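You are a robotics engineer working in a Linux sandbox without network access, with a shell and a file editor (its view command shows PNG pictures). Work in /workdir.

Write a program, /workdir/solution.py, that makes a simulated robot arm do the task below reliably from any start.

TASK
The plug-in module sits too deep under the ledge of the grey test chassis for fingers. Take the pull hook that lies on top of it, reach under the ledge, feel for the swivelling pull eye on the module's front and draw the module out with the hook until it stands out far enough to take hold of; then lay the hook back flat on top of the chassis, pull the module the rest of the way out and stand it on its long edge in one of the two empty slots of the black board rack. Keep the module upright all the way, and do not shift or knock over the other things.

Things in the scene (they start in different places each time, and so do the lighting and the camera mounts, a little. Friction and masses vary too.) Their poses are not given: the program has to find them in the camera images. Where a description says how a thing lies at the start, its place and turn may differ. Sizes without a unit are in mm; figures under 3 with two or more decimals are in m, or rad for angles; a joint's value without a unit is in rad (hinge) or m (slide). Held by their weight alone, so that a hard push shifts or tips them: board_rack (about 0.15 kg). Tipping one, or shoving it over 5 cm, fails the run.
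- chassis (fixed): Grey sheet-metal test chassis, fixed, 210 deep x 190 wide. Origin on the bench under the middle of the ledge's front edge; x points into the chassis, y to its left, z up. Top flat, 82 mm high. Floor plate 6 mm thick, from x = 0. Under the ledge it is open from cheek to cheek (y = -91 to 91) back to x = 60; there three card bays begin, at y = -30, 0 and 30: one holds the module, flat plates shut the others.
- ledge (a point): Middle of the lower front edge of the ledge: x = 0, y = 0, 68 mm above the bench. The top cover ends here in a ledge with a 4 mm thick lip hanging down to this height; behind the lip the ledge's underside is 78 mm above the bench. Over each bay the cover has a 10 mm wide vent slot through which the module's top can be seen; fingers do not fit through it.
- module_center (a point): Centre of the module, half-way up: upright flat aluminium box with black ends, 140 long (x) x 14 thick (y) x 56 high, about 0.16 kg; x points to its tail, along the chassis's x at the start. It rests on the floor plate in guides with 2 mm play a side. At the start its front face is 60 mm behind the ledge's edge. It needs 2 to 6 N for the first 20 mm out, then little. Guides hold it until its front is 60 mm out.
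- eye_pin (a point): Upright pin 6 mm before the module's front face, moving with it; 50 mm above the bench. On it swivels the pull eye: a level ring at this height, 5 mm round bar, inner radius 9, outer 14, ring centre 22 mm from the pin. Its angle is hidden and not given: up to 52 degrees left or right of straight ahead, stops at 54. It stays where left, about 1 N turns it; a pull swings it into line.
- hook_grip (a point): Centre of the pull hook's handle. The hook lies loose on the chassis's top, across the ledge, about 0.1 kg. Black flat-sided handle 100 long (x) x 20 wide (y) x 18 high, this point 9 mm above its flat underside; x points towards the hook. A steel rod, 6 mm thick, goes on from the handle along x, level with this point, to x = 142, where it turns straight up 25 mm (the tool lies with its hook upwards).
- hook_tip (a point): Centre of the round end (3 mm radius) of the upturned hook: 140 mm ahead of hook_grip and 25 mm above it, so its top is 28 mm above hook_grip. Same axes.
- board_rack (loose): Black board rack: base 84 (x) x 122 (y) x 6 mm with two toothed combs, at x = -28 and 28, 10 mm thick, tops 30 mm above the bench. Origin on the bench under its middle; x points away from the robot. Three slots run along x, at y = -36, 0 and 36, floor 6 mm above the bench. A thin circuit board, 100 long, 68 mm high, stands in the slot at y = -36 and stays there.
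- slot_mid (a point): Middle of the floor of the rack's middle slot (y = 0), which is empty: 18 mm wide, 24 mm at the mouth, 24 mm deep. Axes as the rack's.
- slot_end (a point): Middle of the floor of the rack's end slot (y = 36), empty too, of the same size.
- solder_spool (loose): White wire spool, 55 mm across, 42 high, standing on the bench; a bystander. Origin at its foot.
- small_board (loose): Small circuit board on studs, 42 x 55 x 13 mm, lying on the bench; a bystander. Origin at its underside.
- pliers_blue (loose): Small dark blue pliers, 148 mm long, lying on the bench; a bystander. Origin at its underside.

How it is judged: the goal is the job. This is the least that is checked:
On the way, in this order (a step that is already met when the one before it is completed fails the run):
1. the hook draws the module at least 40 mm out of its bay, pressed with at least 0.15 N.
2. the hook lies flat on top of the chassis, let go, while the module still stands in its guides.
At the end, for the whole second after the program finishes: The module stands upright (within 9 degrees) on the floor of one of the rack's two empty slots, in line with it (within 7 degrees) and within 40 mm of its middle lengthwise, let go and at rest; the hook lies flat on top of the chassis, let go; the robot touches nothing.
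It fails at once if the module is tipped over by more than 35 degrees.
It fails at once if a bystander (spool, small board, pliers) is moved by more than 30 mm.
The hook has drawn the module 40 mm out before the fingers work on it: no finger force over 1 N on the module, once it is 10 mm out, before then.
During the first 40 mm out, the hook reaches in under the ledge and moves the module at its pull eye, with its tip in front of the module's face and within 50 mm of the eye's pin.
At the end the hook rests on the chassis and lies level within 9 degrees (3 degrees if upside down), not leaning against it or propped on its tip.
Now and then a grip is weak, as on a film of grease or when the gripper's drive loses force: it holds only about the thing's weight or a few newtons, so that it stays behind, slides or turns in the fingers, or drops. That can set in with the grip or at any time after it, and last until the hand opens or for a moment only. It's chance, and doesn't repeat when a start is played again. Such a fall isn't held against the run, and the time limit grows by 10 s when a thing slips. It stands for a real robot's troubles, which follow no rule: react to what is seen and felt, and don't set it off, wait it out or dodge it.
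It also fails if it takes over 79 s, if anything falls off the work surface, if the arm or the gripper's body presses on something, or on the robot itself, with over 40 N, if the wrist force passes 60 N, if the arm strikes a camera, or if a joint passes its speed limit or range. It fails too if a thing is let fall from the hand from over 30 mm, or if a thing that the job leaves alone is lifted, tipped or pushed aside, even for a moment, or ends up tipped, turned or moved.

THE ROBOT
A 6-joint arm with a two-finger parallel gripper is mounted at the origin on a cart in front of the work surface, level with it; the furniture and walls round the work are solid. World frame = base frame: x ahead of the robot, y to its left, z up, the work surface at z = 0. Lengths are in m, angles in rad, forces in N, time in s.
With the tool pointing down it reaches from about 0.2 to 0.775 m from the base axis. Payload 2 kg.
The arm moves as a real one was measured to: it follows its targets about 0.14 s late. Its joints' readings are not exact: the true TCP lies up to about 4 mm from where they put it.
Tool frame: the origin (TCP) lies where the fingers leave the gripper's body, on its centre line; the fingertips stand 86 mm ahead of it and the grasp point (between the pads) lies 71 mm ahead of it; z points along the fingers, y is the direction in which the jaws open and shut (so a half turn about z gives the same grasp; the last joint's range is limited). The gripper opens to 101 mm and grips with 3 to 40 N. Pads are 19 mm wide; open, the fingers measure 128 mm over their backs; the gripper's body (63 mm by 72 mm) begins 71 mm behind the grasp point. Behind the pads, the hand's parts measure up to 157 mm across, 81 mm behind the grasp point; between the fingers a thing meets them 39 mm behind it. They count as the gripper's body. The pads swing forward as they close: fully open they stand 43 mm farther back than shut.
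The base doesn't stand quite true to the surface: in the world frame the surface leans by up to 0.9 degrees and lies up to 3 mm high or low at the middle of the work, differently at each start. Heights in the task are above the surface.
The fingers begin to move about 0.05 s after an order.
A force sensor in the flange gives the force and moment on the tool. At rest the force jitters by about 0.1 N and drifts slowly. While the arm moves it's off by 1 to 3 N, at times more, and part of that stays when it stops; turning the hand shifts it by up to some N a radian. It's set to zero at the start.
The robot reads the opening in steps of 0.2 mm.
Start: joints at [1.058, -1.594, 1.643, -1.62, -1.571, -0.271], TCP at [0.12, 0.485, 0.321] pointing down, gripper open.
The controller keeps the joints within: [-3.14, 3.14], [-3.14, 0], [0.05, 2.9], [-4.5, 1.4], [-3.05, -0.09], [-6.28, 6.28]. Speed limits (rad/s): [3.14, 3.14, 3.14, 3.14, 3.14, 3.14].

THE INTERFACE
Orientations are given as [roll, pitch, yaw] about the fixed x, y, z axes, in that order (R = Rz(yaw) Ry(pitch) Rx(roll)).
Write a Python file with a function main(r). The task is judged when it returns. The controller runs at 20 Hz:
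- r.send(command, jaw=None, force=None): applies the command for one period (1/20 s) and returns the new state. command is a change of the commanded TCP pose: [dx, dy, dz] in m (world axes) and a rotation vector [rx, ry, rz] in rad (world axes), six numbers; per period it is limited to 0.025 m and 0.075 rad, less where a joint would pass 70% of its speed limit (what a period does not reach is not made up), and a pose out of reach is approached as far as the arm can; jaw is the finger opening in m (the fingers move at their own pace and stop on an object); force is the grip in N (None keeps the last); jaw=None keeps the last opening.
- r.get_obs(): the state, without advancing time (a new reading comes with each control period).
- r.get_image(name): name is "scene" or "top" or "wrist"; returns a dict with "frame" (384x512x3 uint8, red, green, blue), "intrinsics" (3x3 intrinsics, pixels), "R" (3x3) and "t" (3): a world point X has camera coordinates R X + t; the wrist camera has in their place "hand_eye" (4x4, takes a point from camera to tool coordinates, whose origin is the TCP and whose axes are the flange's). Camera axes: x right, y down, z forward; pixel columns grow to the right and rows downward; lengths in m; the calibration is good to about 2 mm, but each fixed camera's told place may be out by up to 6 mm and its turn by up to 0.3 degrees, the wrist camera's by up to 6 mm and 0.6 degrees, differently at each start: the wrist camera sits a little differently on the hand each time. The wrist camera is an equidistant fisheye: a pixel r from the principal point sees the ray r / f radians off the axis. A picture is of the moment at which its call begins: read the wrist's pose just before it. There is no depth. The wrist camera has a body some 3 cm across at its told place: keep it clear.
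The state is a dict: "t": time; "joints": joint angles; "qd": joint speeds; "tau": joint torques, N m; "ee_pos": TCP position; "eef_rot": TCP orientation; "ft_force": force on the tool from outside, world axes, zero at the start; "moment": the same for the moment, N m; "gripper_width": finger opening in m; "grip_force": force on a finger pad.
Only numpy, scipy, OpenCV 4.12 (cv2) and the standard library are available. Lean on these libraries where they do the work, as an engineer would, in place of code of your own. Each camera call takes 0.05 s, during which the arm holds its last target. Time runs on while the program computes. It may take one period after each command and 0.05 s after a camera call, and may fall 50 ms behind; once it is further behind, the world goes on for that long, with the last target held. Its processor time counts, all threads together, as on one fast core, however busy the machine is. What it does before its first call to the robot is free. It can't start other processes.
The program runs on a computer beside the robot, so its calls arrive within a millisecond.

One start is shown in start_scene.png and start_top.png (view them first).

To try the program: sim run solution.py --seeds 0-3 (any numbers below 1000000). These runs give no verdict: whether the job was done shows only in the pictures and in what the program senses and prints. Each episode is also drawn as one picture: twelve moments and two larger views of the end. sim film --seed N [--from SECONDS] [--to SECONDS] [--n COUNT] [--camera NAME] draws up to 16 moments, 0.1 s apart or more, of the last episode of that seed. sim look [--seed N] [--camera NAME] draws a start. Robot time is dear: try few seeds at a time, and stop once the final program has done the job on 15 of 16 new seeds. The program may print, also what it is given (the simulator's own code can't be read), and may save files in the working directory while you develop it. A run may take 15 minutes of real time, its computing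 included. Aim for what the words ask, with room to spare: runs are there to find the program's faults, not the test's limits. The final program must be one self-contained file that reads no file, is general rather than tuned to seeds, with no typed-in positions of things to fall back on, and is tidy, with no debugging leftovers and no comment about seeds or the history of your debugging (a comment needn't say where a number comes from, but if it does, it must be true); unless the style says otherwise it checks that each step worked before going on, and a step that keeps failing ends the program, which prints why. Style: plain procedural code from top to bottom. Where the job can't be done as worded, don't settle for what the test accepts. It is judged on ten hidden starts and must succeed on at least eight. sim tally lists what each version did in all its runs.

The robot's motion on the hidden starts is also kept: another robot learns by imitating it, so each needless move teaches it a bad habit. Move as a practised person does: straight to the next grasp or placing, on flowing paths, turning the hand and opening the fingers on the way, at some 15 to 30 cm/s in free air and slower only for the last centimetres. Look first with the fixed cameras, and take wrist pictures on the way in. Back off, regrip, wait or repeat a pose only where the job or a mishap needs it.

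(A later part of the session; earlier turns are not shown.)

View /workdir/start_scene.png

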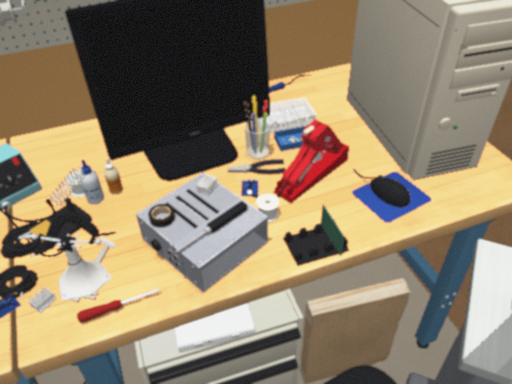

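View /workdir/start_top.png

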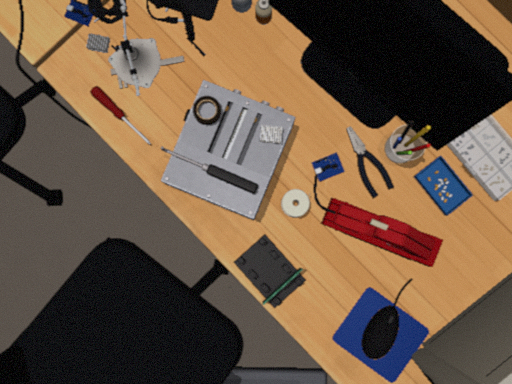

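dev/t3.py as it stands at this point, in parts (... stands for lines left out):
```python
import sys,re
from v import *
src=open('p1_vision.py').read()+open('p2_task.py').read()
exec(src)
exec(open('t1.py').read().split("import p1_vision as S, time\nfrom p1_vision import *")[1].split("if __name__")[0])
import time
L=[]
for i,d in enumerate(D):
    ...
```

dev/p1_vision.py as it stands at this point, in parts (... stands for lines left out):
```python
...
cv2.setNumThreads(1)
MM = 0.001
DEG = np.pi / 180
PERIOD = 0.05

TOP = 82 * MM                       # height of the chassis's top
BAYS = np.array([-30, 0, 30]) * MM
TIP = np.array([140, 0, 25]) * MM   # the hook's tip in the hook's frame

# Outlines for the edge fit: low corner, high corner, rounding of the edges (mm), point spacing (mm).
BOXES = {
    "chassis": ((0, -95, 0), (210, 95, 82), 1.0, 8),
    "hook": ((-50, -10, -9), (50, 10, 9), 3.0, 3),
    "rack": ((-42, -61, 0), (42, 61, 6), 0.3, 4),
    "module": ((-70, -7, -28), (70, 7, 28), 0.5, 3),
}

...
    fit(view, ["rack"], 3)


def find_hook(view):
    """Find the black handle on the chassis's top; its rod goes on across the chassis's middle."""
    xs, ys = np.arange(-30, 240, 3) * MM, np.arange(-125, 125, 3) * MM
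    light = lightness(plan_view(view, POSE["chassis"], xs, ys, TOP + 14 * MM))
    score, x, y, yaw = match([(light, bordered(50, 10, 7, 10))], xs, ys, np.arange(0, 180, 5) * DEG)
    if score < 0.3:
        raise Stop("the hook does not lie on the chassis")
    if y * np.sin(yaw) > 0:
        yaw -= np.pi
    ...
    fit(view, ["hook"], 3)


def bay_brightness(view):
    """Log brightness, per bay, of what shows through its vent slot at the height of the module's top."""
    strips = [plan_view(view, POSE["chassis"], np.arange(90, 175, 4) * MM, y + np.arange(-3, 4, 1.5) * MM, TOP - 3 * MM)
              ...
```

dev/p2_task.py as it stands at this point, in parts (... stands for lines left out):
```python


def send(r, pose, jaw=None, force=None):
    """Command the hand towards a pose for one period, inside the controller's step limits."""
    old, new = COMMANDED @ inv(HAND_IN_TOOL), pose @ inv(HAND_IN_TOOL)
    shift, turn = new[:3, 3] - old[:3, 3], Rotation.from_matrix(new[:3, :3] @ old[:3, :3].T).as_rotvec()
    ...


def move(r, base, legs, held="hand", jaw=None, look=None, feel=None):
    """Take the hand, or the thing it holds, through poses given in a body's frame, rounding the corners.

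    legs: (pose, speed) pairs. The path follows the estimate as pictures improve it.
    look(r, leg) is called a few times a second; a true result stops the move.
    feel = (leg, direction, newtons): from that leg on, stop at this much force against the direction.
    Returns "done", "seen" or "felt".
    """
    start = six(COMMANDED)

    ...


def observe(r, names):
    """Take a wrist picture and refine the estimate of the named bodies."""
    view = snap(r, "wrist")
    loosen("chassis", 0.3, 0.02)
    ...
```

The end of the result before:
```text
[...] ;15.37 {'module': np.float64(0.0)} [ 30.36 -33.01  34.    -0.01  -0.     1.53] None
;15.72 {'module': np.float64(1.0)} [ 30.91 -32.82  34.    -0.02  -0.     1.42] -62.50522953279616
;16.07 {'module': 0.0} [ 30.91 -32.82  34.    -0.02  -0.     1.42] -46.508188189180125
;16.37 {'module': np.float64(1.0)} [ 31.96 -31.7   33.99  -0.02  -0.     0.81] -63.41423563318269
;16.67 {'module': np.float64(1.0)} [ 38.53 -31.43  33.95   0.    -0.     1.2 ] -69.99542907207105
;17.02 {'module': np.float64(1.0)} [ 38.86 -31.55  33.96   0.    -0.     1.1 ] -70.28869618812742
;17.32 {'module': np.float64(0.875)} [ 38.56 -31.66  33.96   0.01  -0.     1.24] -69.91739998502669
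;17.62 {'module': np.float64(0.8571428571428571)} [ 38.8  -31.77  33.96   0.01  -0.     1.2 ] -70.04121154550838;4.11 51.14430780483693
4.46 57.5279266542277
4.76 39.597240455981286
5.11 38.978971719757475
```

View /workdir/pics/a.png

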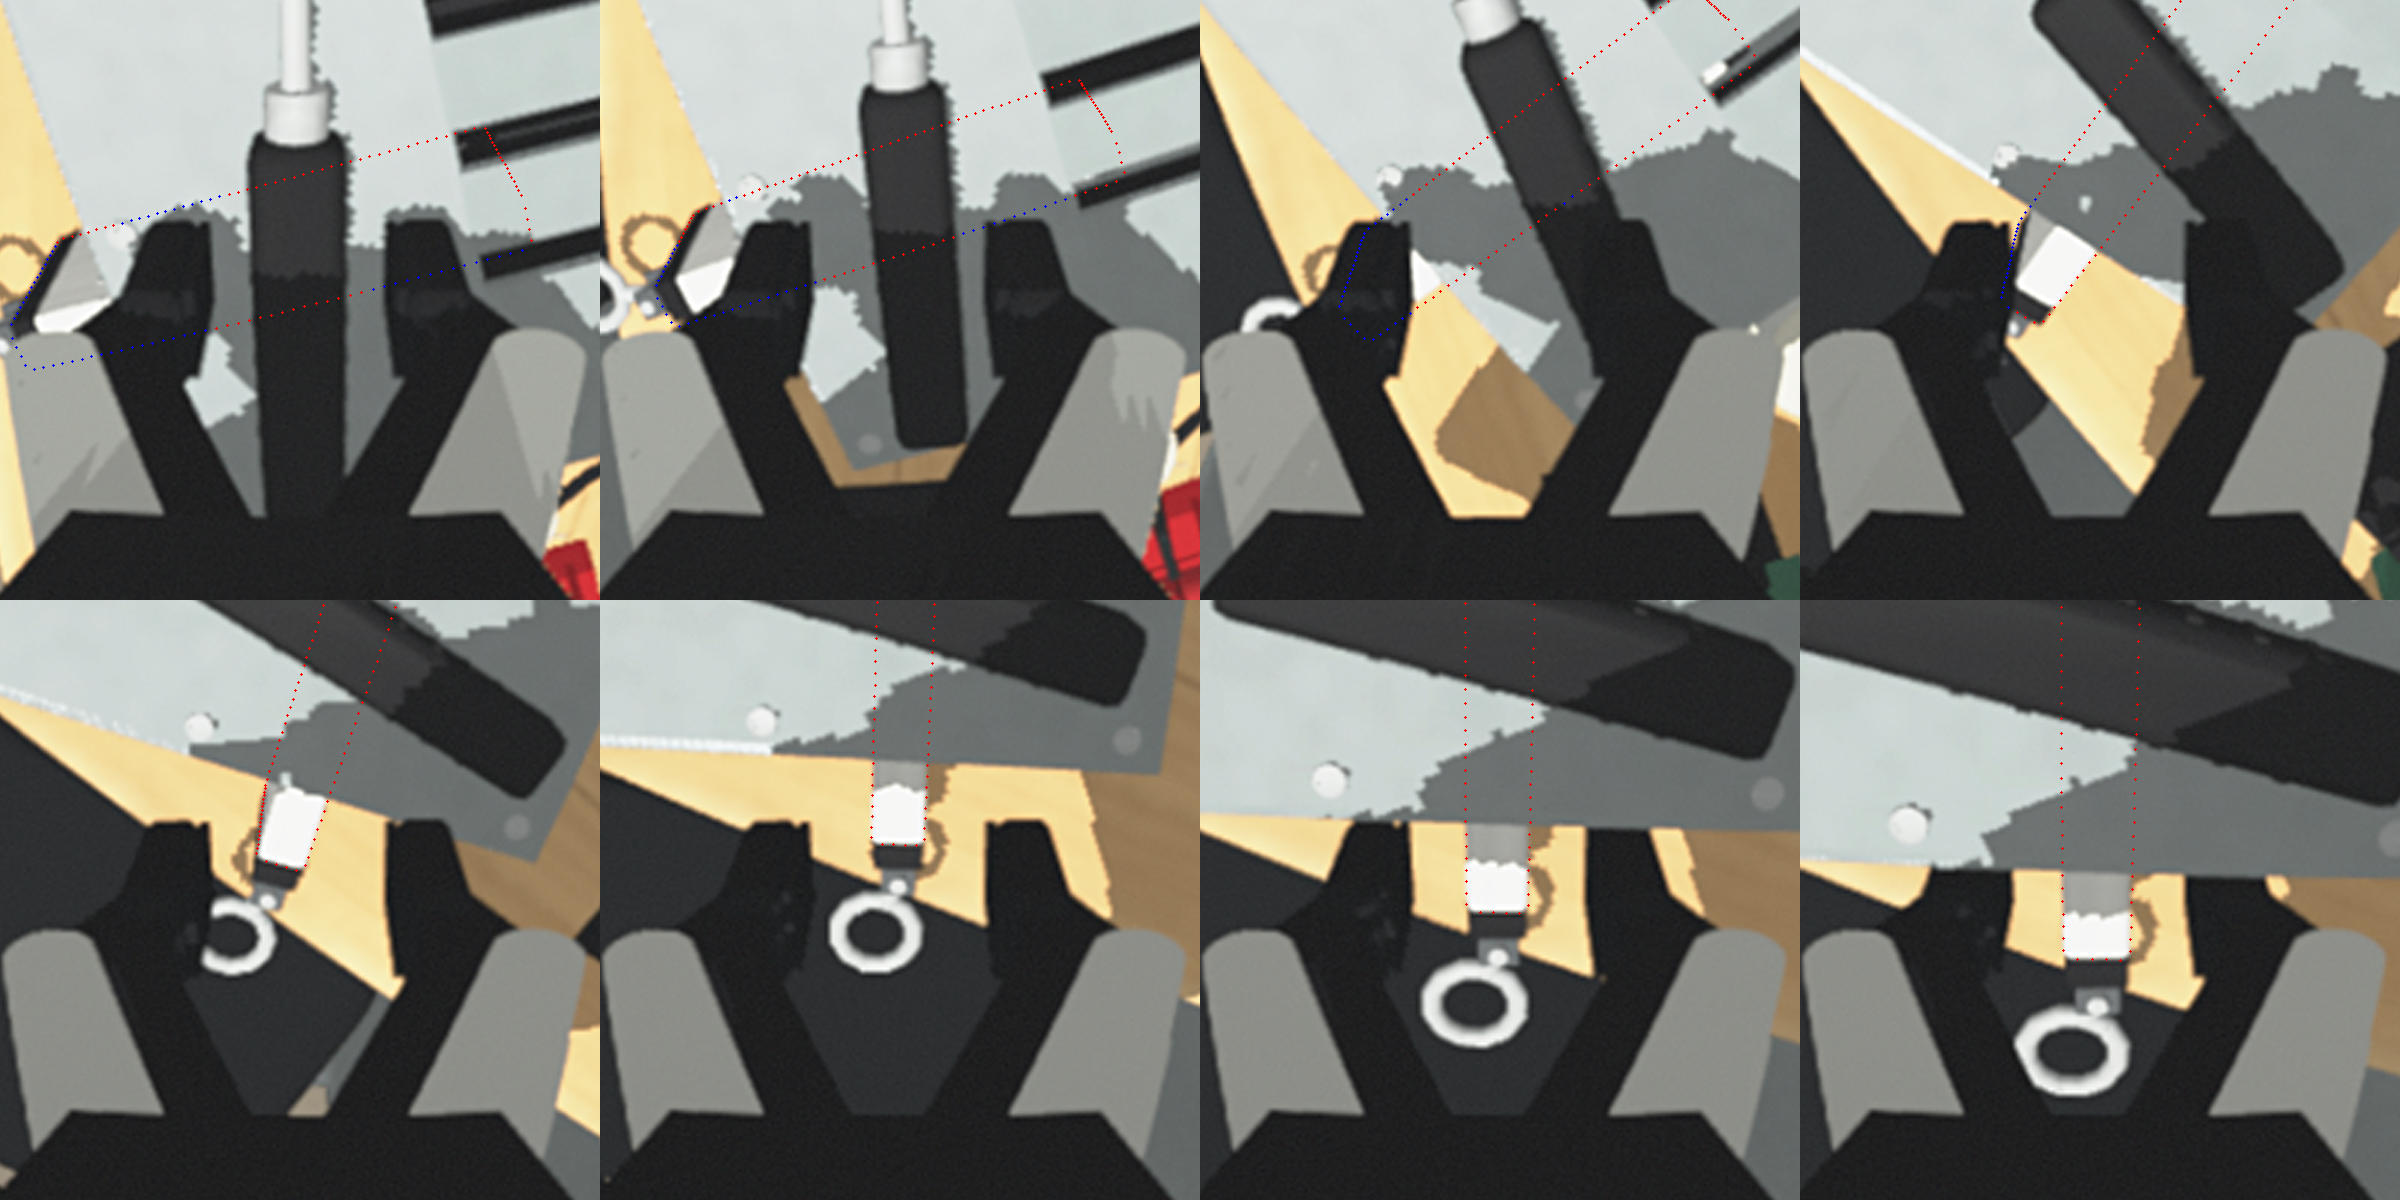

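```bash
cd /workdir/dev; python3 - <<'E'
s=open('p1_vision.py').read()
s=s.replace('''"module": ((-70, -7, -28), (70, 7, 28), 0.5, 3),''','''"module": ((-64, -7, -28), (64, 7, 28), 0.5, 2),     # the aluminium between its black ends''')
a=s.index("def find_hook"); b=s.index("def bay_brightness")
s=s[:a]+'''def find_hook(view, xs, ys, floor):
    """Look for the black handle lying at a given height in a patch of the chassis's frame."""
    light = lightness(plan_view(view, POSE["chassis"], xs, ys, floor + 14 * MM))
    score, x, y, yaw = match([(light, bordered(50, 10, 7, 10))], xs, ys, np.arange(-90, 90, 5) * DEG)
    if score < 0.35:
        return False
    if heading(yaw) @ (50 * MM - x, -y) < 0:        # the rod points across the ledge, or in under it
        yaw += np.pi
    place("hook", "chassis", frame(x, y, floor + 9 * MM, yaw=yaw), (3, 3, 0.1), (0.1, 0.1, 3))
    return fit(view, ["hook"], 3)["hook"] > 0.6


'''+s[b:]
open('p1_vision.py','w').write(s)
E
cat > p2_task.py <<'E'


# ---------------------------------------------------------------- free room on the bench

MAP_X, MAP_Y = np.arange(-280, 150) * MM, np.arange(-350, 200) * MM     # in the chassis's frame
ROOM = {}

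# Footprints as discs (x, y, radius): the module about its centre, the hook and fingers about the tip.
MODULE_DISCS = np.array([(x, y, 0) for x in range(-70, 71, 4) for y in (-7, 7)]) * MM
HOOK_DISCS = np.array([(-x, 0, 3 if x < 72 else 10) for x in range(0, 191, 5)]
                      + [(-115, y, 12) for y in (-19, 19)]) * MM


def map_room(view):
    """Map the distance to the chassis, to the rack, to the other things on the bench and to the bench's edge."""
    grid = np.stack(np.meshgrid(MAP_X[::2], MAP_Y[::2], [40 * MM], indexing="ij"), -1)[:, :, 0] + (MM / 2, MM / 2, 0)
    points = carry(POSE["chassis"], grid)
    pixels = project(view, points)
    size = len(MAP_Y), len(MAP_X)
    wood = cv2.resize(woodiness(colours(view, pixels)) * in_sight(view, points, pixels), size)

    def rectangle(T, x, y):
        mask = np.zeros(wood.shape, np.uint8)
        corners = carry(T, np.array([(x, y, 0), (-x, y, 0), (-x, -y, 0), (x, -y, 0)]) * MM)
        return cv2.fillConvexPoly(mask, np.round((corners[:, 1::-1] - (MAP_Y[0], MAP_X[0])) / MM).astype(np.int32), 1) > 0

    _, labels, stats, _ = cv2.connectedComponentsWithStats((wood > 0.8).astype(np.uint8))
    largest = (labels == 1 + np.argmax(stats[1:, cv2.CC_STAT_AREA])).astype(np.uint8)
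    border = np.vstack(cv2.findContours(largest, cv2.RETR_EXTERNAL, cv2.CHAIN_APPROX_SIMPLE)[0])
    bench = cv2.fillConvexPoly(np.zeros_like(largest), cv2.convexHull(border), 1)
    things = cv2.erode(bench, np.ones((11, 11))) * (wood < 0.6)
    things = cv2.morphologyEx(things, cv2.MORPH_OPEN, np.ones((5, 5))) > 0
    chassis, rack = frame(105 * MM), POSE["rack"]
    masks = {"chassis": rectangle(chassis, 105, 95), "edge": bench == 0,
             "rack": rectangle(rack, 42, 61) | rectangle(rack @ frame(y=-36 * MM), 50, 2),
             "others": things & ~rectangle(chassis, 114, 106) & ~rectangle(rack, 48, 67)
                       & ~rectangle(rack @ frame(y=-40 * MM), 60, 14)}
    for name, mask in masks.items():
        ROOM[name] = (cv2.distanceTransform((~mask).astype(np.uint8), cv2.DIST_L2, 0) - 0.5) * MM


def clearance(things, poses, discs):
    """Least gap to the named things of a footprint carried along poses (x, y, yaw)."""
    poses = np.atleast_2d(poses)[:, None]
    cos, sin = np.cos(poses[..., 2]), np.sin(poses[..., 2])
    x = poses[..., 0] + cos * discs[:, 0] - sin * discs[:, 1]
    y = poses[..., 1] + sin * discs[:, 0] + cos * discs[:, 1]
    cells = (np.stack([y - MAP_Y[0], x - MAP_X[0]], -1) / MM).astype(np.float32)
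    return min(np.min(cv2.remap(ROOM[name], cells, None, cv2.INTER_LINEAR, borderMode=cv2.BORDER_REPLICATE)
                      - discs[:, 2]) for name in things)


def first_with_room(options, gaps, wanted):
    """The first option that leaves the wanted gap, or else the roomiest, and its gap."""
    gaps = np.array(gaps)
    best = np.argmax(gaps >= min(wanted, gaps.max() - 0.2 * MM))
    return options[best], gaps[best]


def flat(T):
    return six(T)[[0, 1, 5]]


def standing(pose, lift=0.0):
    """The module upright at (x, y, yaw), at its height on the floor plate plus a lift."""
    return frame(pose[0], pose[1], 34 * MM + lift, yaw=pose[2])


def lane_pose(plan, front):
    """(x, y, yaw) of the module on its way out, swung aside as far as the play in its guides allows."""
    engaged = max(front + 140 * MM - BAY_MOUTH, MM)
    yaw = np.sign(plan["swing"]) * min(abs(plan["swing"]), 4 * MM / engaged)
    x = front + 70 * MM
    return np.array([x, plan["bay"] + (x - BAY_MOUTH - engaged / 2) * np.tan(yaw), yaw])


def pull_point(plan, front):
    """Where the hook's tip is when it has drawn the module's front to x = front."""
    x, y, yaw = lane_pose(plan, front)
    lead = np.sign(plan["swing"]) * np.interp(front, (0, 40 * MM), (20 * DEG, 0))
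    return np.array([x, y]) - 76 * MM * heading(yaw) - 28 * MM * heading(yaw + lead)


def slant_at(plan, tip):
    """The hook's yaw. In a narrow gap it pivots about the fingers as the tip goes sideways."""
    return plan["slant"] + plan["pivot"] * (tip[1] - plan["bay"]) / (115 * MM)


def plan_lane(bay):
    """How to get the hook in and the module out past whatever stands in front of the chassis."""
    options = [{"bay": bay, "swing": swing} for swing in sorted(np.arange(-14, 15) * DEG, key=abs)]
    fronts = np.arange(0, -156, -4) * MM
    gaps = [clearance(["rack", "others"], [lane_pose(p, f) for f in fronts], MODULE_DISCS) for p in options]
    plan, gap = first_with_room(options, gaps, 8 * MM)
    if gap < 0.5 * MM:
        raise Stop("a bystander stands in the module's only way out, and it may not be moved")
    plan["drawn"] = -28 * MM if plan["swing"] else -44 * MM
    pull = [pull_point(plan, front) for front in np.linspace(30 * MM, plan["drawn"], 5)]
    options, gaps = [], []
    for side in (1, -1):
        corners = np.array([(-15 * MM, bay - side * 40 * MM), (43 * MM, bay - side * 40 * MM),
                            (41 * MM, bay + side * 20 * MM), *pull])
        tips = np.linspace(corners[:-1], corners[1:], 8).reshape(-1, 2)
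        for pivot in (0, 1):
            for slant in np.arange(-45, 46, 5) * DEG:
                options.append({**plan, "side": side, "pivot": pivot, "slant": slant})
                gaps.append(clearance(["rack", "others"], np.c_[tips, slant_at(options[-1], tips.T)], HOOK_DISCS))
    order = np.argsort([abs(p["slant"]) + p["pivot"] for p in options], kind="stable")
    plan, hook_gap = first_with_room([options[i] for i in order], np.array(gaps)[order], 8 * MM)
    print("DBG plan", plan, gap, hook_gap)
    if hook_gap < MM:
        raise Stop("the bystanders leave no room to reach in with the hook")
    return plan


def plan_slot():
    """The module's place in the rack's frame: in the end slot, as near its middle as there is room for."""
    spots = [frame(x * MM, 36 * MM, 34 * MM) for x in (0, -7, 7, -14, 14, -21, 21)]
    gaps = [clearance(["chassis", "others"], flat(POSE["rack"] @ spot), MODULE_DISCS) for spot in spots]
    return first_with_room(spots, gaps, 10 * MM)[0]


def plan_stand(start):
    """The nearest place, and a clear way to it, where the module can stand on the bench."""
    shifts = np.stack(np.meshgrid(np.arange(-20, 71, 10) * MM, np.arange(-120, 81, 10) * MM,
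                                  np.arange(-75, 76, 15) * DEG), -1).reshape(-1, 3)
    middle = np.array([(-12, 0, 0), (12, 0, 0)]) * MM
    for shift in shifts[np.argsort(np.linalg.norm(shifts * (1, 1, 0.1), axis=1))]:
        way = np.linspace(start, start + shift, 8)
        if clearance(["edge"], way[-1], middle) > 8 * MM and \
                clearance(["chassis", "rack", "others"], way[1:], MODULE_DISCS) > 2 * MM:
            return way[-1]
    raise Stop("the module has slipped and there is nowhere to stand it for a new grip")


# ---------------------------------------------------------------- motion and touch

COMMANDED = np.eye(4)           # the hand's commanded pose
WRENCHES = []                   # force and moment of every period so far
ACCELERATION, TURN_RATE = 0.9, 1.0
FAST, BRISK, SLOW = 0.28, 0.15, 0.04
WIDTH = {"hook": 20 * MM, "module": 14 * MM}
FLANGE = np.array([0, 0, 0.31])     # the force sensor in the hand's frame
UP = np.array([0, 0, 1.0])


def send(r, pose, jaw=None):
    """Command the hand towards a pose for one period, inside the controller's step limits."""
    old, new = COMMANDED @ inv(HAND_IN_TOOL), pose @ inv(HAND_IN_TOOL)
    shift, turn = new[:3, 3] - old[:3, 3], Rotation.from_matrix(new[:3, :3] @ old[:3, :3].T).as_rotvec()
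    share = 1 / max(1, np.linalg.norm(shift) / 0.021, np.linalg.norm(turn) / 0.068)
    old[:3, 3] += share * shift
    old[:3, :3] = Rotation.from_rotvec(share * turn).as_matrix() @ old[:3, :3]
    COMMANDED[:] = old @ HAND_IN_TOOL
    obs = r.send(share * np.r_[shift, turn], jaw=jaw, force=40)
    WRENCHES.append(np.r_[obs["ft_force"], obs["moment"]])
    return obs


def hold(r, seconds, jaw=None):
    for _ in range(round(seconds / PERIOD)):
        obs = send(r, COMMANDED, jaw)
    return obs


def fresh_wrench():
    """What has been added to the force and moment in the last third of a second; this cancels the sensor's drift."""
    return WRENCHES[-1] - np.median(WRENCHES[-9:-4], axis=0)


def tip_force(wrench, direction):
    """Force on the hook's tip along a level direction of the chassis, from the moment, which is the finer signal."""
    lever = COMMANDED[:3, :3] @ (carry(POSE["hook"], TIP) - FLANGE)
    axis = np.cross(lever, POSE["chassis"][:3, :2] @ direction)
    return wrench[..., 3:] @ axis / (axis @ axis)


def move(r, base, legs, held="hand", jaw=None, look=None, feel=None, firm=()):
    """Take the hand, or the thing it holds, through poses given in a body's frame, rounding the corners.

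    legs are (pose, speed) pairs; the path follows the estimate as pictures improve it.
    feel(leg) is asked every period and look() a few times a second; either may stop the move by naming a reason.
    The move also stops when the held thing is "lost", or, on the legs listed in firm, has "slipped".
    Returns the reason, or None on arrival.
    """
    start = six(COMMANDED)

    def targets():
        to_hand = np.eye(4) if held == "hand" else inv(POSE[held])
        poses = np.array([start] + [six(world(base) @ pose @ to_hand) for pose, _ in legs])
        poses[:, 5] = np.unwrap(poses[:, 5])
        return poses

    goal = aim = targets()
    spans = np.diff(goal, axis=0)
    durations = np.maximum(np.linalg.norm(spans[:, :3], axis=1) / [speed for _, speed in legs],
                           np.linalg.norm(spans[:, 3:], axis=1) / TURN_RATE) + 1e-3
    rates = np.pad(spans / durations[:, None] * (1, 1, 1, 0.25, 0.25, 0.25), ((1, 1), (0, 0)))
    blends = np.maximum(np.linalg.norm(np.diff(rates, axis=0), axis=1) / ACCELERATION, 0.15)
    durations = np.maximum(durations, (blends[:-1] + blends[1:]) / 2)
    corners = blends[0] / 2 + np.r_[0, np.cumsum(durations)]
    end = corners[-1] + blends[-1] / 2
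    began, clock, next_look = r.get_obs()["t"], 0.0, 0.15
    while clock < end or abs(goal - aim)[-1, :3].max() > 0.3 * MM:
        clock = min(clock + 1.35 * PERIOD, r.get_obs()["t"] - began + PERIOD)
        phase = (clock - corners) / blends + 0.5
        inside = np.clip(phase, 0, 1)
        ramps = blends * (inside ** 3 - inside ** 4 / 2 + np.maximum(phase - 1, 0))
        aim = aim + 0.35 * (goal - aim)
        obs = send(r, frame(*(start + (-np.diff(ramps) / durations) @ np.diff(aim, axis=0))), jaw)
        leg = np.searchsorted(corners[1:-1], clock - LAG)
        if held != "hand" and obs["gripper_width"] < WIDTH[held] - 5 * MM:
            return "lost"
        reason = feel and feel(leg)
        if not reason and look and next_look <= clock < end:
            next_look = clock + 0.3
            reason = look()
            goal = targets()
        if leg in firm and (reason == "slipped" or obs["grip_force"] < 20):
            return "slipped"
        if reason and reason != "slipped":
            return reason
    return None


def raised(pose, height):
    return frame(z=height) @ pose


def commanded(name="hand"):
    """Where, in the chassis's frame, the hand or the thing it holds is being sent."""
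    return inv(POSE["chassis"]) @ COMMANDED @ (np.eye(4) if name == "hand" else POSE[name])


def observe(r, names):
    """Take a wrist picture and refine the estimate of the named bodies."""
    view = snap(r, "wrist")
    loosen("chassis", 0.3, 0.02)
    view["fits"] = fit(view, names, 3)
    return view


def grip(r, name):
    """Close on a thing. If it is there it now moves with the hand, squared up by the pads."""
    obs = hold(r, 0.15, jaw=0.0)
    for _ in range(20):
        previous, obs = obs, hold(r, PERIOD)
        if abs(obs["gripper_width"] - previous["gripper_width"]) < 0.1 * MM:
            break
    if abs(obs["gripper_width"] - WIDTH[name]) > 3 * MM:
        return False
    x, _, z, _, pitch, _ = six(inv(hand_pose(obs)) @ world(name))
    place(name, "hand", frame(x, 0, z, pitch=pitch), 0.5, 0.3)
    return True


def release(r, name, floor):
    """Open the hand; the thing then stands level on a floor at the given height."""
    hold(r, 0.1)
    x, y, yaw = flat(commanded(name))
    hold(r, 0.25, jaw=WIDTH[name] + 18 * MM)
    height = floor + BOXES[name][1][2] * MM
    place(name, "chassis", frame(x, y, height, yaw=yaw), (1, 1, 0.3), (0.2, 0.2, 1))


def lower_until_touch(r, base, pose, name, newtons):
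    """Set down a thing that has shifted in the fingers by an unknown amount."""
    reason = move(r, base, [(raised(pose, -1.5 * MM), 0.025)], name,
                  feel=lambda leg: fresh_wrench()[2] > newtons and "touch")
    if reason == "touch":
        send(r, hand_pose(r.get_obs()))
    return reason


# ---------------------------------------------------------------- work with the hook

HOOK_HOLD = frame(25 * MM, 0, -5.5 * MM)        # the fingertips on the handle, by the hook's centre of mass
Z_UNDER, Z_FEEL, Z_HOOKED, Z_CLEAR = np.array([39.5, 52, 58, 132]) * MM     # heights of the hook's tip


def tip_at(plan, xy, z):
    return frame(*xy, z, yaw=slant_at(plan, xy)) @ frame(*-TIP)


def tip_now():
    return carry(commanded("hook"), TIP)


def handle_end(view):
    return black_edge(view, "hook", 34, 110, 6.5, 1)


def watch_hook(r, state):
    """Keep the chassis in view, and tell whether the handle's end has moved in the fingers."""
    end = handle_end(observe(r, ["chassis"]))
    state.setdefault("handle end", end)
    if end is None or state["handle end"] is None or abs(end - state["handle end"]) > 1.5:
        print("DBG hook slipped", r.get_obs()["t"], end, state)
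        state["slide"] = 0 if end is None else (end - 51.5) * MM
        return "slipped"
    return None


def reach_for_hook(r, votes):
    """Come down over the handle, refining the estimate and looking into the vent slots on the way."""
    def look():
        offset = (inv(world("hook")) @ hand_pose(r.get_obs()))[:3, 3]
        distance = np.hypot(*offset[:2])
        if distance < 0.16 and offset[2] > 20 * MM:
            view = observe(r, ["chassis", "hook", "hand"] if distance < 0.06 else ["chassis", "hook"])
            votes.append(bay_brightness(view))

    legs = [(raised(HOOK_HOLD, 15 * MM), BRISK), (HOOK_HOLD, SLOW)]
    offset = (inv(world("hook") @ HOOK_HOLD) @ COMMANDED)[:3, 3]
    if offset[2] > 20 * MM:
        legs.insert(0, (raised(HOOK_HOLD, min(85 * MM, offset[2])), FAST))
    else:
        del legs[0]
    if move(r, "hook", legs, jaw=42 * MM, look=look,
            feel=lambda leg: leg > 0 and fresh_wrench()[2] > 8 and "touch"):
        move(r, "chassis", [(raised(commanded(), 8 * MM), BRISK)])


def way_out(plan):
    """Legs that take the hook from wherever it is to above the ledge's height, without catching the eye."""
    tip, pose = tip_now(), commanded("hook")
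    if tip[2] > TOP + 20 * MM and tip[0] > -12 * MM:
        return [(raised(pose, max(Z_CLEAR - tip[2], 0)), BRISK)]
    legs = []
    if tip[2] < TOP:
        back = frame(*-max(30 * MM, (tip[0] + 18 * MM) / pose[0, 0]) * pose[:2, 0])
        pose = raised(pose, Z_UNDER - tip[2])
        legs = [(pose, 0.07), (back @ pose, 0.1)]
        pose = back @ pose
    return legs + [(raised(pose, Z_CLEAR - carry(pose, TIP)[2]), FAST)]


def feel_for_eye(r, plan, state):
    """Sweep the tip sideways at the eye's height until it touches, then raise it through the ring."""
    side, pin = plan["side"], np.array([state["front"] - 6 * MM, plan["bay"]])
    legs = [(tip_at(plan, pin + (-13 * MM, side * y), Z_FEEL), speed) for y, speed in ((-6 * MM, 0.04), (9 * MM, 0.02))]
    reason = move(r, "chassis", legs, "hook", firm=(0, 1),
                  feel=lambda leg: tip_force(fresh_wrench(), (0, -side)) > 0.5 and "touch")
    if reason != "touch":
        return reason or "missed"
    tip = tip_now()[:2]
    rings = pin - 22 * MM * heading(np.arange(-54, 55) * DEG).T
    rings = rings[side * (rings[:, 1] - tip[1]) >= min(6 * MM, np.max(side * (rings[:, 1] - tip[1])))]
    ring = rings[np.argmin(abs(np.linalg.norm(rings - tip, axis=1) - 16 * MM))]
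    ring = tip + 16 * MM * (ring - tip) / np.linalg.norm(ring - tip)
    print("DBG touch", r.get_obs()["t"], tip - pin, ring - pin)
    legs = [(tip_at(plan, tip, Z_UNDER), 0.06), (tip_at(plan, ring, Z_UNDER), 0.06), (tip_at(plan, ring, Z_HOOKED), 0.035)]
    return move(r, "chassis", legs, "hook", look=lambda: watch_hook(r, state), firm=(0, 1, 2),
                feel=lambda leg: leg == 2 and fresh_wrench()[2] < -3 and "missed")


def pull(r, plan, state):
    """Draw the module out. Its connector must be felt to hold back at first, or the hook is not in the eye."""
    start, idle, first = state["front"], np.median(WRENCHES[-6:], axis=0), len(WRENCHES)
    fronts = np.linspace(max(start - 24 * MM, plan["drawn"]), plan["drawn"], 5)
    legs = [(tip_at(plan, pull_point(plan, front), Z_HOOKED), 0.1 if i else 0.05) for i, front in enumerate(fronts)]

    def feel(leg):
        tugs = tip_force(np.array(WRENCHES[first:]) - idle, (1, 0))
        if leg > 0 and start > BAY_MOUTH - 8 * MM and np.sum(tugs > 1.0) < 2:
            return "missed"
        return tugs[-1] > 15 and "jammed"

    reason = move(r, "chassis", legs, "hook", look=lambda: watch_hook(r, state), feel=feel, firm=(0,))
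    print("DBG pull", reason, r.get_obs()["t"], tip_force(np.array(WRENCHES[first:]) - idle, (1, 0)).round(1))
    if reason != "missed":
        tip = tip_now()[:2]
        state["front"] = min(start, tip[0] + 34 * MM + state.get("slide", 0))
    return reason


def draw_module(r, plan, state):
    """From the hook in hand to the module standing out. Returns what went wrong, if anything."""
    y = plan["bay"] - plan["side"] * 40 * MM
    inner = np.array([state["front"] - 17 * MM, y])
    outer = np.array([min(inner[0], -15 * MM), y])
    legs = way_out(plan) + [(tip_at(plan, outer, Z_CLEAR), FAST), (tip_at(plan, outer, Z_FEEL), BRISK),
                            (tip_at(plan, inner, Z_FEEL), 0.1)]
    for _ in range(3):
        reason = move(r, "chassis", legs, "hook", look=lambda: watch_hook(r, state), firm=range(len(legs)))
        reason = reason or feel_for_eye(r, plan, state) or pull(r, plan, state)
        if reason != "missed":
            return reason
        print("The hook missed the eye; feeling for it again.")
        legs = [(tip_at(plan, tip_now()[:2], Z_UNDER), 0.06), (tip_at(plan, inner, Z_UNDER), 0.08),
                (tip_at(plan, inner, Z_FEEL), 0.05)]
    return "missed"


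def lay_hook_back(r, plan, state, rest):
    """Free the hook and lay it on the chassis's top. Returns False if it was lost on the way."""
    pose, legs = commanded("hook"), []
    if np.linalg.norm((pose - rest)[:2, 3]) > 15 * MM:
        legs = way_out(plan)
        if abs(tip_now()[2] - Z_HOOKED) < MM:       # ease off the ring before going down
            ease = frame(4 * MM)
            legs = [(ease @ raised(pose, -2 * MM), SLOW)] + [(ease @ p, speed) for p, speed in legs]
        legs.append((raised(rest, 16 * MM), FAST))
    else:
        rest = frame(*pose[:2, 3], rest[2, 3], yaw=flat(pose)[2])
    legs.append((raised(rest, 0.7 * MM), SLOW))

    def feel(leg):
        return leg >= len(legs) - 2 and fresh_wrench()[2] > 5 and "touch"

    if "slide" not in state:
        reason = move(r, "chassis", legs, "hook", look=lambda: watch_hook(r, state) and "shifted", feel=feel)
        if reason == "shifted":
            return lay_hook_back(r, plan, state, rest)
        if reason == "touch":
            send(r, hand_pose(r.get_obs()))
    else:
        legs = [(raised(p, 15 * MM) if p[2, 3] > TOP else p, speed) for p, speed in legs[:-1]]
        reason = legs and move(r, "chassis", legs, "hook")
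        reason = reason or lower_until_touch(r, "chassis", rest, "hook", 4)
    if reason == "lost":
        return False
    release(r, "hook", TOP)
    end = handle_end(snap(r, "wrist")) if "slide" in state else 51.5
    if end is not None:
        POSE["hook"] = POSE["hook"] @ frame((end - 51.5) * MM)
    return end is not None


def search_for_hook(r):
    """Rise clear and look for the hook, on the chassis and then on the bench, round where it was last held."""
    x, y, yaw = flat(commanded())
    lookout = frame(x, y, 0.21, yaw=yaw) @ frame(-40 * MM)
    move(r, "chassis", [(frame(x, y, 0.15, yaw=yaw), BRISK), (lookout, BRISK)], jaw=42 * MM)
    place("hook", "chassis", np.eye(4), 1, 1)
    view = observe(r, ["chassis"])
    xs, ys = (np.arange(-132, 133, 3) * MM + centre for centre in (x, y))
    if find_hook(view, xs[xs > -20 * MM], ys, TOP) if xs[-1] > 50 * MM else False:
        if POSE["hook"][0, 3] > 0:
            return
    if find_hook(view, xs, ys, 0.0) and clearance(["edge"], flat(POSE["hook"]), np.array([(25 * MM, 0, 0)])) > 0:
        return
    raise Stop("the hook slipped from the fingers and is not to be found")


# ---------------------------------------------------------------- work with the module

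def module_end(view, end):
    """How far the module's front (end -1) or tail (end 1) is from its estimated place along it; None if unseen."""
    edge = black_edge(view, "module", end * 44, end * 110, 28, -1)
    return None if edge is None else (edge - end * 64) * MM


def module_hold():
    """The fingertips on the module's top, over its centre or as near to it as the ledge allows."""
    x, _, yaw = flat(POSE["module"])
    return frame(min(0, (-16 * MM - x) / np.cos(yaw)), 0, 12 * MM)


def reach_for_module(r):
    """Rise from the hook and come down over the module's front. Returns False if it does not stand out."""
    seen = []

    def look():
        above = (inv(world("module")) @ hand_pose(r.get_obs()))
        if abs(above[1, 3]) > 12 * MM or abs(six(above)[5]) > 25 * DEG:
            observe(r, ["chassis", "hook"])
            return
        view = observe(r, ["chassis", "module"])
        shift = module_end(view, -1)
        print("DBG module", view["fits"], shift, six(POSE["module"]) * 1000)
        if shift is not None and view["fits"]["module"] > 0.5:
            seen.append(shift)

    grasp, here = module_hold(), commanded()
    clear = inv(POSE["module"]) @ raised(here, max(TOP + 36 * MM - here[2, 3], 0))
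    move(r, "module", [(clear, BRISK), (raised(grasp, 72 * MM), FAST), (raised(grasp, 20 * MM), BRISK), (grasp, 0.06)],
         jaw=36 * MM, look=look, feel=lambda leg: leg > 1 and fresh_wrench()[2] > 8 and "touch")
    if seen:
        POSE["module"] = POSE["module"] @ frame(np.median(seen))
    return bool(seen) and POSE["module"][0, 3] < 52 * MM


def carry_legs(plan, slot):
    """Legs, in the chassis's frame, out of the bay, round the chassis's corner and to above the slot."""
    start, goal = flat(commanded("module")), flat(slot)
    legs, front = [], start[0] - 70 * MM
    if clearance(["chassis"], start, MODULE_DISCS) < 0:
        fronts = [f for f in np.arange(-36, -70, -6) * MM if f < front - 2 * MM and plan["swing"]] + [-152 * MM]
        legs = [(standing(lane_pose(plan, f), 1.5 * MM), BRISK) for f in fronts]
        legs.insert(0, (standing(lane_pose(plan, front - 3 * MM), 1.5 * MM), SLOW))
        start = lane_pose(plan, fronts[-1])
    way = [start, goal]
    if clearance(["chassis"], np.linspace(start, goal, 30)[3:-1], MODULE_DISCS) < 7 * MM:
        yaw = (start[2] + goal[2]) / 2
        way.insert(1, np.r_[np.array([-14 * MM, np.sign(goal[1]) * 108 * MM]) - 70 * MM * heading(yaw), yaw])
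    swept = np.linspace(way[:-1], way[1:], 20).reshape(-1, 3)
    lift = 36 * MM if clearance(["others"], swept, MODULE_DISCS) > 12 * MM else 56 * MM
    return legs, [(standing(pose, lift), 0.2) for pose in way]


def carry_module(r, plan):
    """From the module in hand to the module on the slot's floor. Returns what went wrong, if anything."""
    slot = plan_slot()
    out, over = carry_legs(plan, POSE["rack"] @ slot)
    marks, shifted = {}, []

    def look():
        loosen("rack", (0.3, 0.3, 0.2), 0.05)
        view = observe(r, ["chassis", "rack"])
        tail_hidden = behind_chassis(view, carry(world("module"), np.array([74, 0, 28]) * MM))
        end = -1 if tail_hidden else 1
        if end == 1 or POSE["module"][0, 3] > 20 * MM:
            shift = module_end(view, end)
            print("DBG carry", r.get_obs()["t"], end, shift, view["fits"], six(POSE["rack"]) * 1000)
            if shift is None or abs(shift) > 4 * MM or abs(shift - marks.setdefault(end, shift)) > 1.5 * MM:
                shifted.append(shift)
                return "slipped"
        return None

    legs = [(inv(POSE["rack"]) @ pose, speed) for pose, speed in out + over]
    reason = move(r, "rack", legs + [(raised(slot, 26 * MM), 0.08), (raised(slot, 8 * MM), 0.06), (raised(slot, 0.3 * MM), 0.025)],
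                  "module", look=look, firm=range(len(legs)),
                  feel=lambda leg: leg > len(legs) and fresh_wrench()[2] > 6 and "touch")
    if reason == "touch":
        send(r, hand_pose(r.get_obs()))
        height = (inv(POSE["rack"]) @ commanded("module"))[2, 3] - slot[2, 3]
        return None if height < 5 * MM or shifted else "caught"
    return reason


def set_module_down(r, plan):
    """After a slip, put the module where it stands by itself, let go, and move to a new hold on it."""
    pose = flat(commanded("module"))
    in_bay = pose[0] + 70 * MM > 15 * MM and abs(pose[1]) < 70 * MM
    if in_bay:
        back = lane_pose(plan, max(pose[0] - 70 * MM, plan["drawn"]))
        fronts = np.linspace(pose[0], back[0], 6)[1:] - 70 * MM
        reason = move(r, "chassis", [(standing(lane_pose(plan, f), 0.5 * MM), 0.08) for f in fronts], "module")
    else:
        spot = standing(plan_stand(pose), -6 * MM)
        height = commanded("module")[2, 3] - spot[2, 3]
        reason = move(r, "chassis", [(raised(spot, min(height, 20 * MM)), 0.1)], "module")
        reason = reason or lower_until_touch(r, "chassis", spot, "module", 10)
    if reason == "lost":
        return reason
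    release(r, "module", 6 * MM if in_bay else 0.0)
    return None


def regrip_module(r):
    """With the open fingers still astride the module, see where it stands and move along it to the best hold."""
    view = observe(r, ["chassis"])
    shift = module_end(view, -1 if clearance(["chassis"], flat(POSE["module"]), MODULE_DISCS) < 0 else 1)
    if shift is None:
        raise Stop("the module slipped from the fingers and does not stand where it was")
    POSE["module"] = POSE["module"] @ frame(shift)
    move(r, "module", [(module_hold(), 0.08)], jaw=36 * MM)


# ---------------------------------------------------------------- the job

def do_job(r):
    COMMANDED[:] = hand_pose(r.get_obs())
    top = snap(r, "top")
    find_chassis_and_rack(top)
    if not find_hook(top, np.arange(-30, 240, 3) * MM, np.arange(-125, 125, 3) * MM, TOP):
        raise Stop("the hook does not lie on the chassis")
    map_room(top)
    votes = [bay_brightness(top)]
    reach_for_hook(r, votes)
    plan = plan_lane(BAYS[np.argmax(np.sum(votes, axis=0))])
    rest, front = POSE["hook"].copy(), BAY_MOUTH

    for _ in range(5):
        state = {"front": front}
        reason = "lost" if not grip(r, "hook") else None
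        if not reason and front > plan["drawn"] + 8 * MM:
            reason = draw_module(r, plan, state)
        laid = reason != "lost" and lay_hook_back(r, plan, state, rest)
        if reason == "missed":
            raise Stop("the hook does not find the pull eye")
        if not laid:
            search_for_hook(r)
        if state["front"] < plan["drawn"] + 8 * MM and POSE["hook"][2, 3] > TOP:
            place("module", "chassis", standing(lane_pose(plan, state["front"])), (0.5, 2.5, 0.3), (0.3, 0.1, 2))
            if reach_for_module(r):
                break
            raise Stop("the module does not stand out after the pull")
        print("Taking a new grip on the hook:", reason or "lost")
        front = state["front"]
        reach_for_hook(r, [])
    else:
        raise Stop("the hook keeps slipping")

    for _ in range(4):
        reason = carry_module(r, plan) if grip(r, "module") else "lost"
        if not reason:
            break
        print("Taking a new grip on the module:", reason)
        if reason == "lost" or set_module_down(r, plan):
            release(r, "module", 6 * MM)
        regrip_module(r)
    else:
        raise Stop("the module keeps slipping")

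    release(r, "module", 6 * MM)
    move(r, "chassis", [(raised(commanded(), 60 * MM), BRISK)])
    view = observe(r, ["rack", "module"])
    x, y, yaw = flat(inv(POSE["rack"]) @ POSE["module"])
    print("DBG end", view["fits"], x, y, yaw / DEG, module_end(view, 1), r.get_obs()["t"])
    if view["fits"]["module"] < 0.5 or abs(y - 36 * MM) > 5 * MM:
        raise Stop("the module does not stand in the slot")
    print("The module stands in the rack's end slot and the hook lies on the chassis.")


def main(r):
    try:
        do_job(r)
    except Stop as reason:
        print("Stopped:", reason)
E
python3 - <<'E'
s=open('p1_vision.py').read()
s=s.replace("PERIOD = 0.05\n","PERIOD, LAG = 0.05, 0.14            # s\n").replace("BAYS = np.array([-30, 0, 30]) * MM\n","BAYS = np.array([-30, 0, 30]) * MM\nBAY_MOUTH = 60 * MM                 # where the bays, their guides and at first the module begin\n")
open('p1_vision.py','w').write(s)
E
cat > t3.py <<'E'
import sys,re
from v import *
src=open('p1_vision.py').read()+open('p2_task.py').read()
exec(src.replace('print("DBG plan", plan, gap, hook_gap)','plan["g"]=np.array([gap,hook_gap])*1000'))
exec(open('t1.py').read().split("import p1_vision as S, time\nfrom p1_vision import *")[1].split("if __name__")[0])
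import time
L=[]
for i,d in enumerate(D):
    reset(); t=time.time(); v=snap(R(d['obs'],d['top']),'top'); find_chassis_and_rack(v); ok=find_hook(v, np.arange(-30, 240, 3) * MM, np.arange(-125, 125, 3) * MM, TOP)
    t0=time.time(); map_room(v); t1=time.time(); bay=BAYS[np.argmax(bay_brightness(v))]
    im=plan_view(v,POSE['chassis'],MAP_X,MAP_Y,.04).astype('u1'); im[abs(ROOM['others'])<=.0011]=(255,0,255); im[(ROOM['edge']>0)&(ROOM['edge']<.002)]=(0,0,255)
    try:
        p=plan_lane(bay); t2=time.time(); sl=plan_slot()
        st=lane_pose(p,-.152)
        try: sp=(plan_stand(st)-st)*[1e3,1e3,57.3]
        except Stop: sp=None
        print(i,ok,round(flat(POSE['hook'])[2]/DEG),bay,'swing',round(p['swing']/DEG),'slant',round(p['slant']/DEG),p['side'],p['pivot'],p['g'],sl[0,3]*1000,round(1000*clearance(['chassis','others'],flat(POSE['rack']@sl),MODULE_DISCS)),sp,np.array([t0-t,t1-t0,t2-t1,time.time()-t2]))
    except Stop as e: print(i,e)
    L.append(im[::-1,::-1][60:350,100:480])
save('a',grid([L[i] for i in (0,12,16,17,21,22,23,24,25,27,28,31,33,36,37,39)],4))
E
python3 t3.py
```

View /workdir/pics/a.png

```text
0 True 76 -0.03 swing 0 slant 0 1 0 [89.5  56.91] 0.0 14 [ 10. -40. -15.] [0.24 0.04 0.07 0.01]
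1 True 89 -0.03 swing 0 slant 0 1 0 [92.5  57.17] 0.0 41 [ 10. -10.  15.] [0.24 0.03 0.06 0.  ]
2 True 89 0.0 swing 0 slant 0 1 0 [99.5  42.54] 0.0 15 [ 10. -10.  15.] [0.24 0.03 0.05 0.  ]
3 True 105 0.03 swing 0 slant 0 1 0 [69.5 53.5] 0.0 39 [ 10. -60.  15.] [0.23 0.03 0.06 0.02]
4 True 104 0.0 swing 0 slant 0 1 0 [99.5 83.5] -14.0 11 [ 10. -30.  15.] [0.23 0.03 0.05 0.01]
5 True 81 -0.03 swing 0 slant 0 1 0 [105.5  69.5] 0.0 50 [0. 0. 0.] [0.23 0.03 0.06 0.  ]
6 True 76 -0.03 swing 0 slant 0 1 0 [91.5 55.5] -14.0 16 [  0. -20.   0.] [0.23 0.03 0.05 0.  ]
7 True 93 0.03 swing 0 slant 0 1 0 [69.5  54.21] 0.0 21 [ 10. -80.  15.] [0.24 0.03 0.06 0.04]
8 True 76 -0.03 swing 0 slant 0 -1 0 [68.53 31.05] 0.0 21 [  0. -10.   0.] [0.23 0.03 0.05 0.  ]
9 True 99 0.0 swing 0 slant 0 1 0 [93.87 36.26] 0.0 37 [0. 0. 0.] [0.23 0.03 0.05 0.  ]
10 True 82 -0.03 swing 0 slant 0 1 0 [90.5  29.93] 0.0 49 [0. 0. 0.] [0.23 0.03 0.05 0.  ]
11 True 90 0.03 swing 0 slant 0 1 0 [69.5  53.81] 0.0 60 [ 10. -60.  15.] [0.24 0.03 0.05 0.02]
12 True 104 0.0 swing -9 slant -35 -1 0 [3.47 9.6 ] 0.0 29 [ 10.  10. -15.] [0.24 0.03 0.05 0.01]
13 True 90 -0.03 swing 0 slant 0 1 0 [89.5  27.66] 0.0 52 [0. 0. 0.] [0.23 0.03 0.05 0.  ]
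14 True 105 0.0 swing 0 slant 0 1 0 [99.5 83.5] 0.0 62 [ 10. -20.  15.] [0.24 0.03 0.05 0.01]
15 True 88 -0.03 swing 0 slant 0 1 0 [91.5 55.5] 0.0 20 [0. 0. 0.] [0.24 0.03 0.05 0.  ]
16 True 93 -0.03 swing 0 slant 0 1 0 [86.5  28.02] 0.0 36 [0. 0. 0.] [0.24 0.03 0.06 0.  ]
17 True 87 0.03 swing 0 slant 0 -1 0 [71.5 27.5] 0.0 46 [ 10. -20.  15.] [0.24 0.03 0.05 0.01]
18 True 94 0.03 swing 0 slant 0 -1 0 [54.5 12.5] 0.0 58 [0. 0. 0.] [0.24 0.03 0.06 0.  ]
19 True 94 0.03 swing 0 slant 0 1 0 [69.5 53.5] 0.0 22 [  10. -110.   15.] [0.24 0.03 0.06 0.08]
20 True 93 0.0 swing 0 slant -10 -1 0 [29.5  11.69] 0.0 50 [0. 0. 0.] [0.24 0.03 0.06 0.  ]
21 True 97 0.03 swing 0 slant -20 -1 0 [13.5  10.91] -14.0 15 [10.  0. 15.] [0.24 0.03 0.05 0.  ]
22 True 103 0.0 swing -6 slant -30 -1 0 [ 9.44 13.62] 0.0 37 [0. 0. 0.] [0.24 0.03 0.06 0.  ]
23 True 76 -0.03 swing 0 slant -10 -1 0 [31.5 15.5] 0.0 11 [0. 0. 0.] [0.25 0.03 0.06 0.  ]
24 True 98 0.03 swing 0 slant -10 -1 0 [28.5  16.99] 0.0 21 [0. 0. 0.] [0.24 0.03 0.06 0.  ]
25 True 94 -0.03 swing -6 slant -30 -1 0 [ 8.52 14.48] 0.0 32 [0. 0. 0.] [0.24 0.03 0.06 0.  ]
26 True 93 0.03 swing 0 slant 0 -1 0 [61.51 31.16] 0.0 25 [0. 0. 0.] [0.24 0.03 0.06 0.  ]
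27 True 103 -0.03 swing -5 slant -30 -1 0 [ 9.08 14.71] 0.0 51 [0. 0. 0.] [0.25 0.03 0.06 0.  ]
28 True 98 0.0 swing -6 slant -30 -1 0 [ 8.93 14.48] -7.0 12 [  0. -10.  30.] [0.25 0.03 0.06 0.02]
29 True 101 0.03 swing 0 slant 0 1 0 [69.5 53.5] 0.0 15 [ 10. -30.  15.] [0.24 0.03 0.06 0.01]
30 True 76 0.0 swing 0 slant 0 -1 0 [53.5  11.85] 0.0 51 [0. 0. 0.] [0.24 0.03 0.05 0.  ]
31 True 84 0.0 swing 0 slant -5 -1 0 [46.5  12.63] 0.0 62 [  0. -10.   0.] [0.24 0.03 0.06 0.  ]
32 True 96 0.03 swing 0 slant 0 -1 0 [51.5   8.71] 0.0 39 [ 10. -10.  15.] [0.24 0.03 0.05 0.  ]
33 True 73 -0.03 swing 6 slant 15 1 1 [8.71 1.59] 0.0 17 [0. 0. 0.] [0.24 0.03 0.05 0.  ]
34 True 75 0.0 swing 0 slant -15 -1 0 [21.52 17.62] -7.0 16 [  0. -10.   0.] [0.24 0.03 0.05 0.  ]
35 True 101 0.0 swing 0 slant 0 1 0 [126.5 107.5] 0.0 43 [ 10. -90.  15.] [0.24 0.03 0.06 0.06]
36 True 72 -0.03 swing -8 slant -35 -1 0 [1.3  9.28] 0.0 57 [ 10.  10. -15.] [0.24 0.03 0.06 0.01]
37 True 72 0.03 swing -10 slant -35 -1 0 [2.17 7.44] 0.0 33 [ 0.  0. 30.] [0.24 0.03 0.06 0.02]
38 True 83 0.0 swing 0 slant 0 1 0 [85.5 21.5] -7.0 10 [ 10. -10.  15.] [0.24 0.03 0.06 0.  ]
39 True 102 -0.03 swing 0 slant 0 1 0 [85.5  34.67] 0.0 43 [0. 0. 0.] [0.24 0.03 0.06 0.  ]
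```

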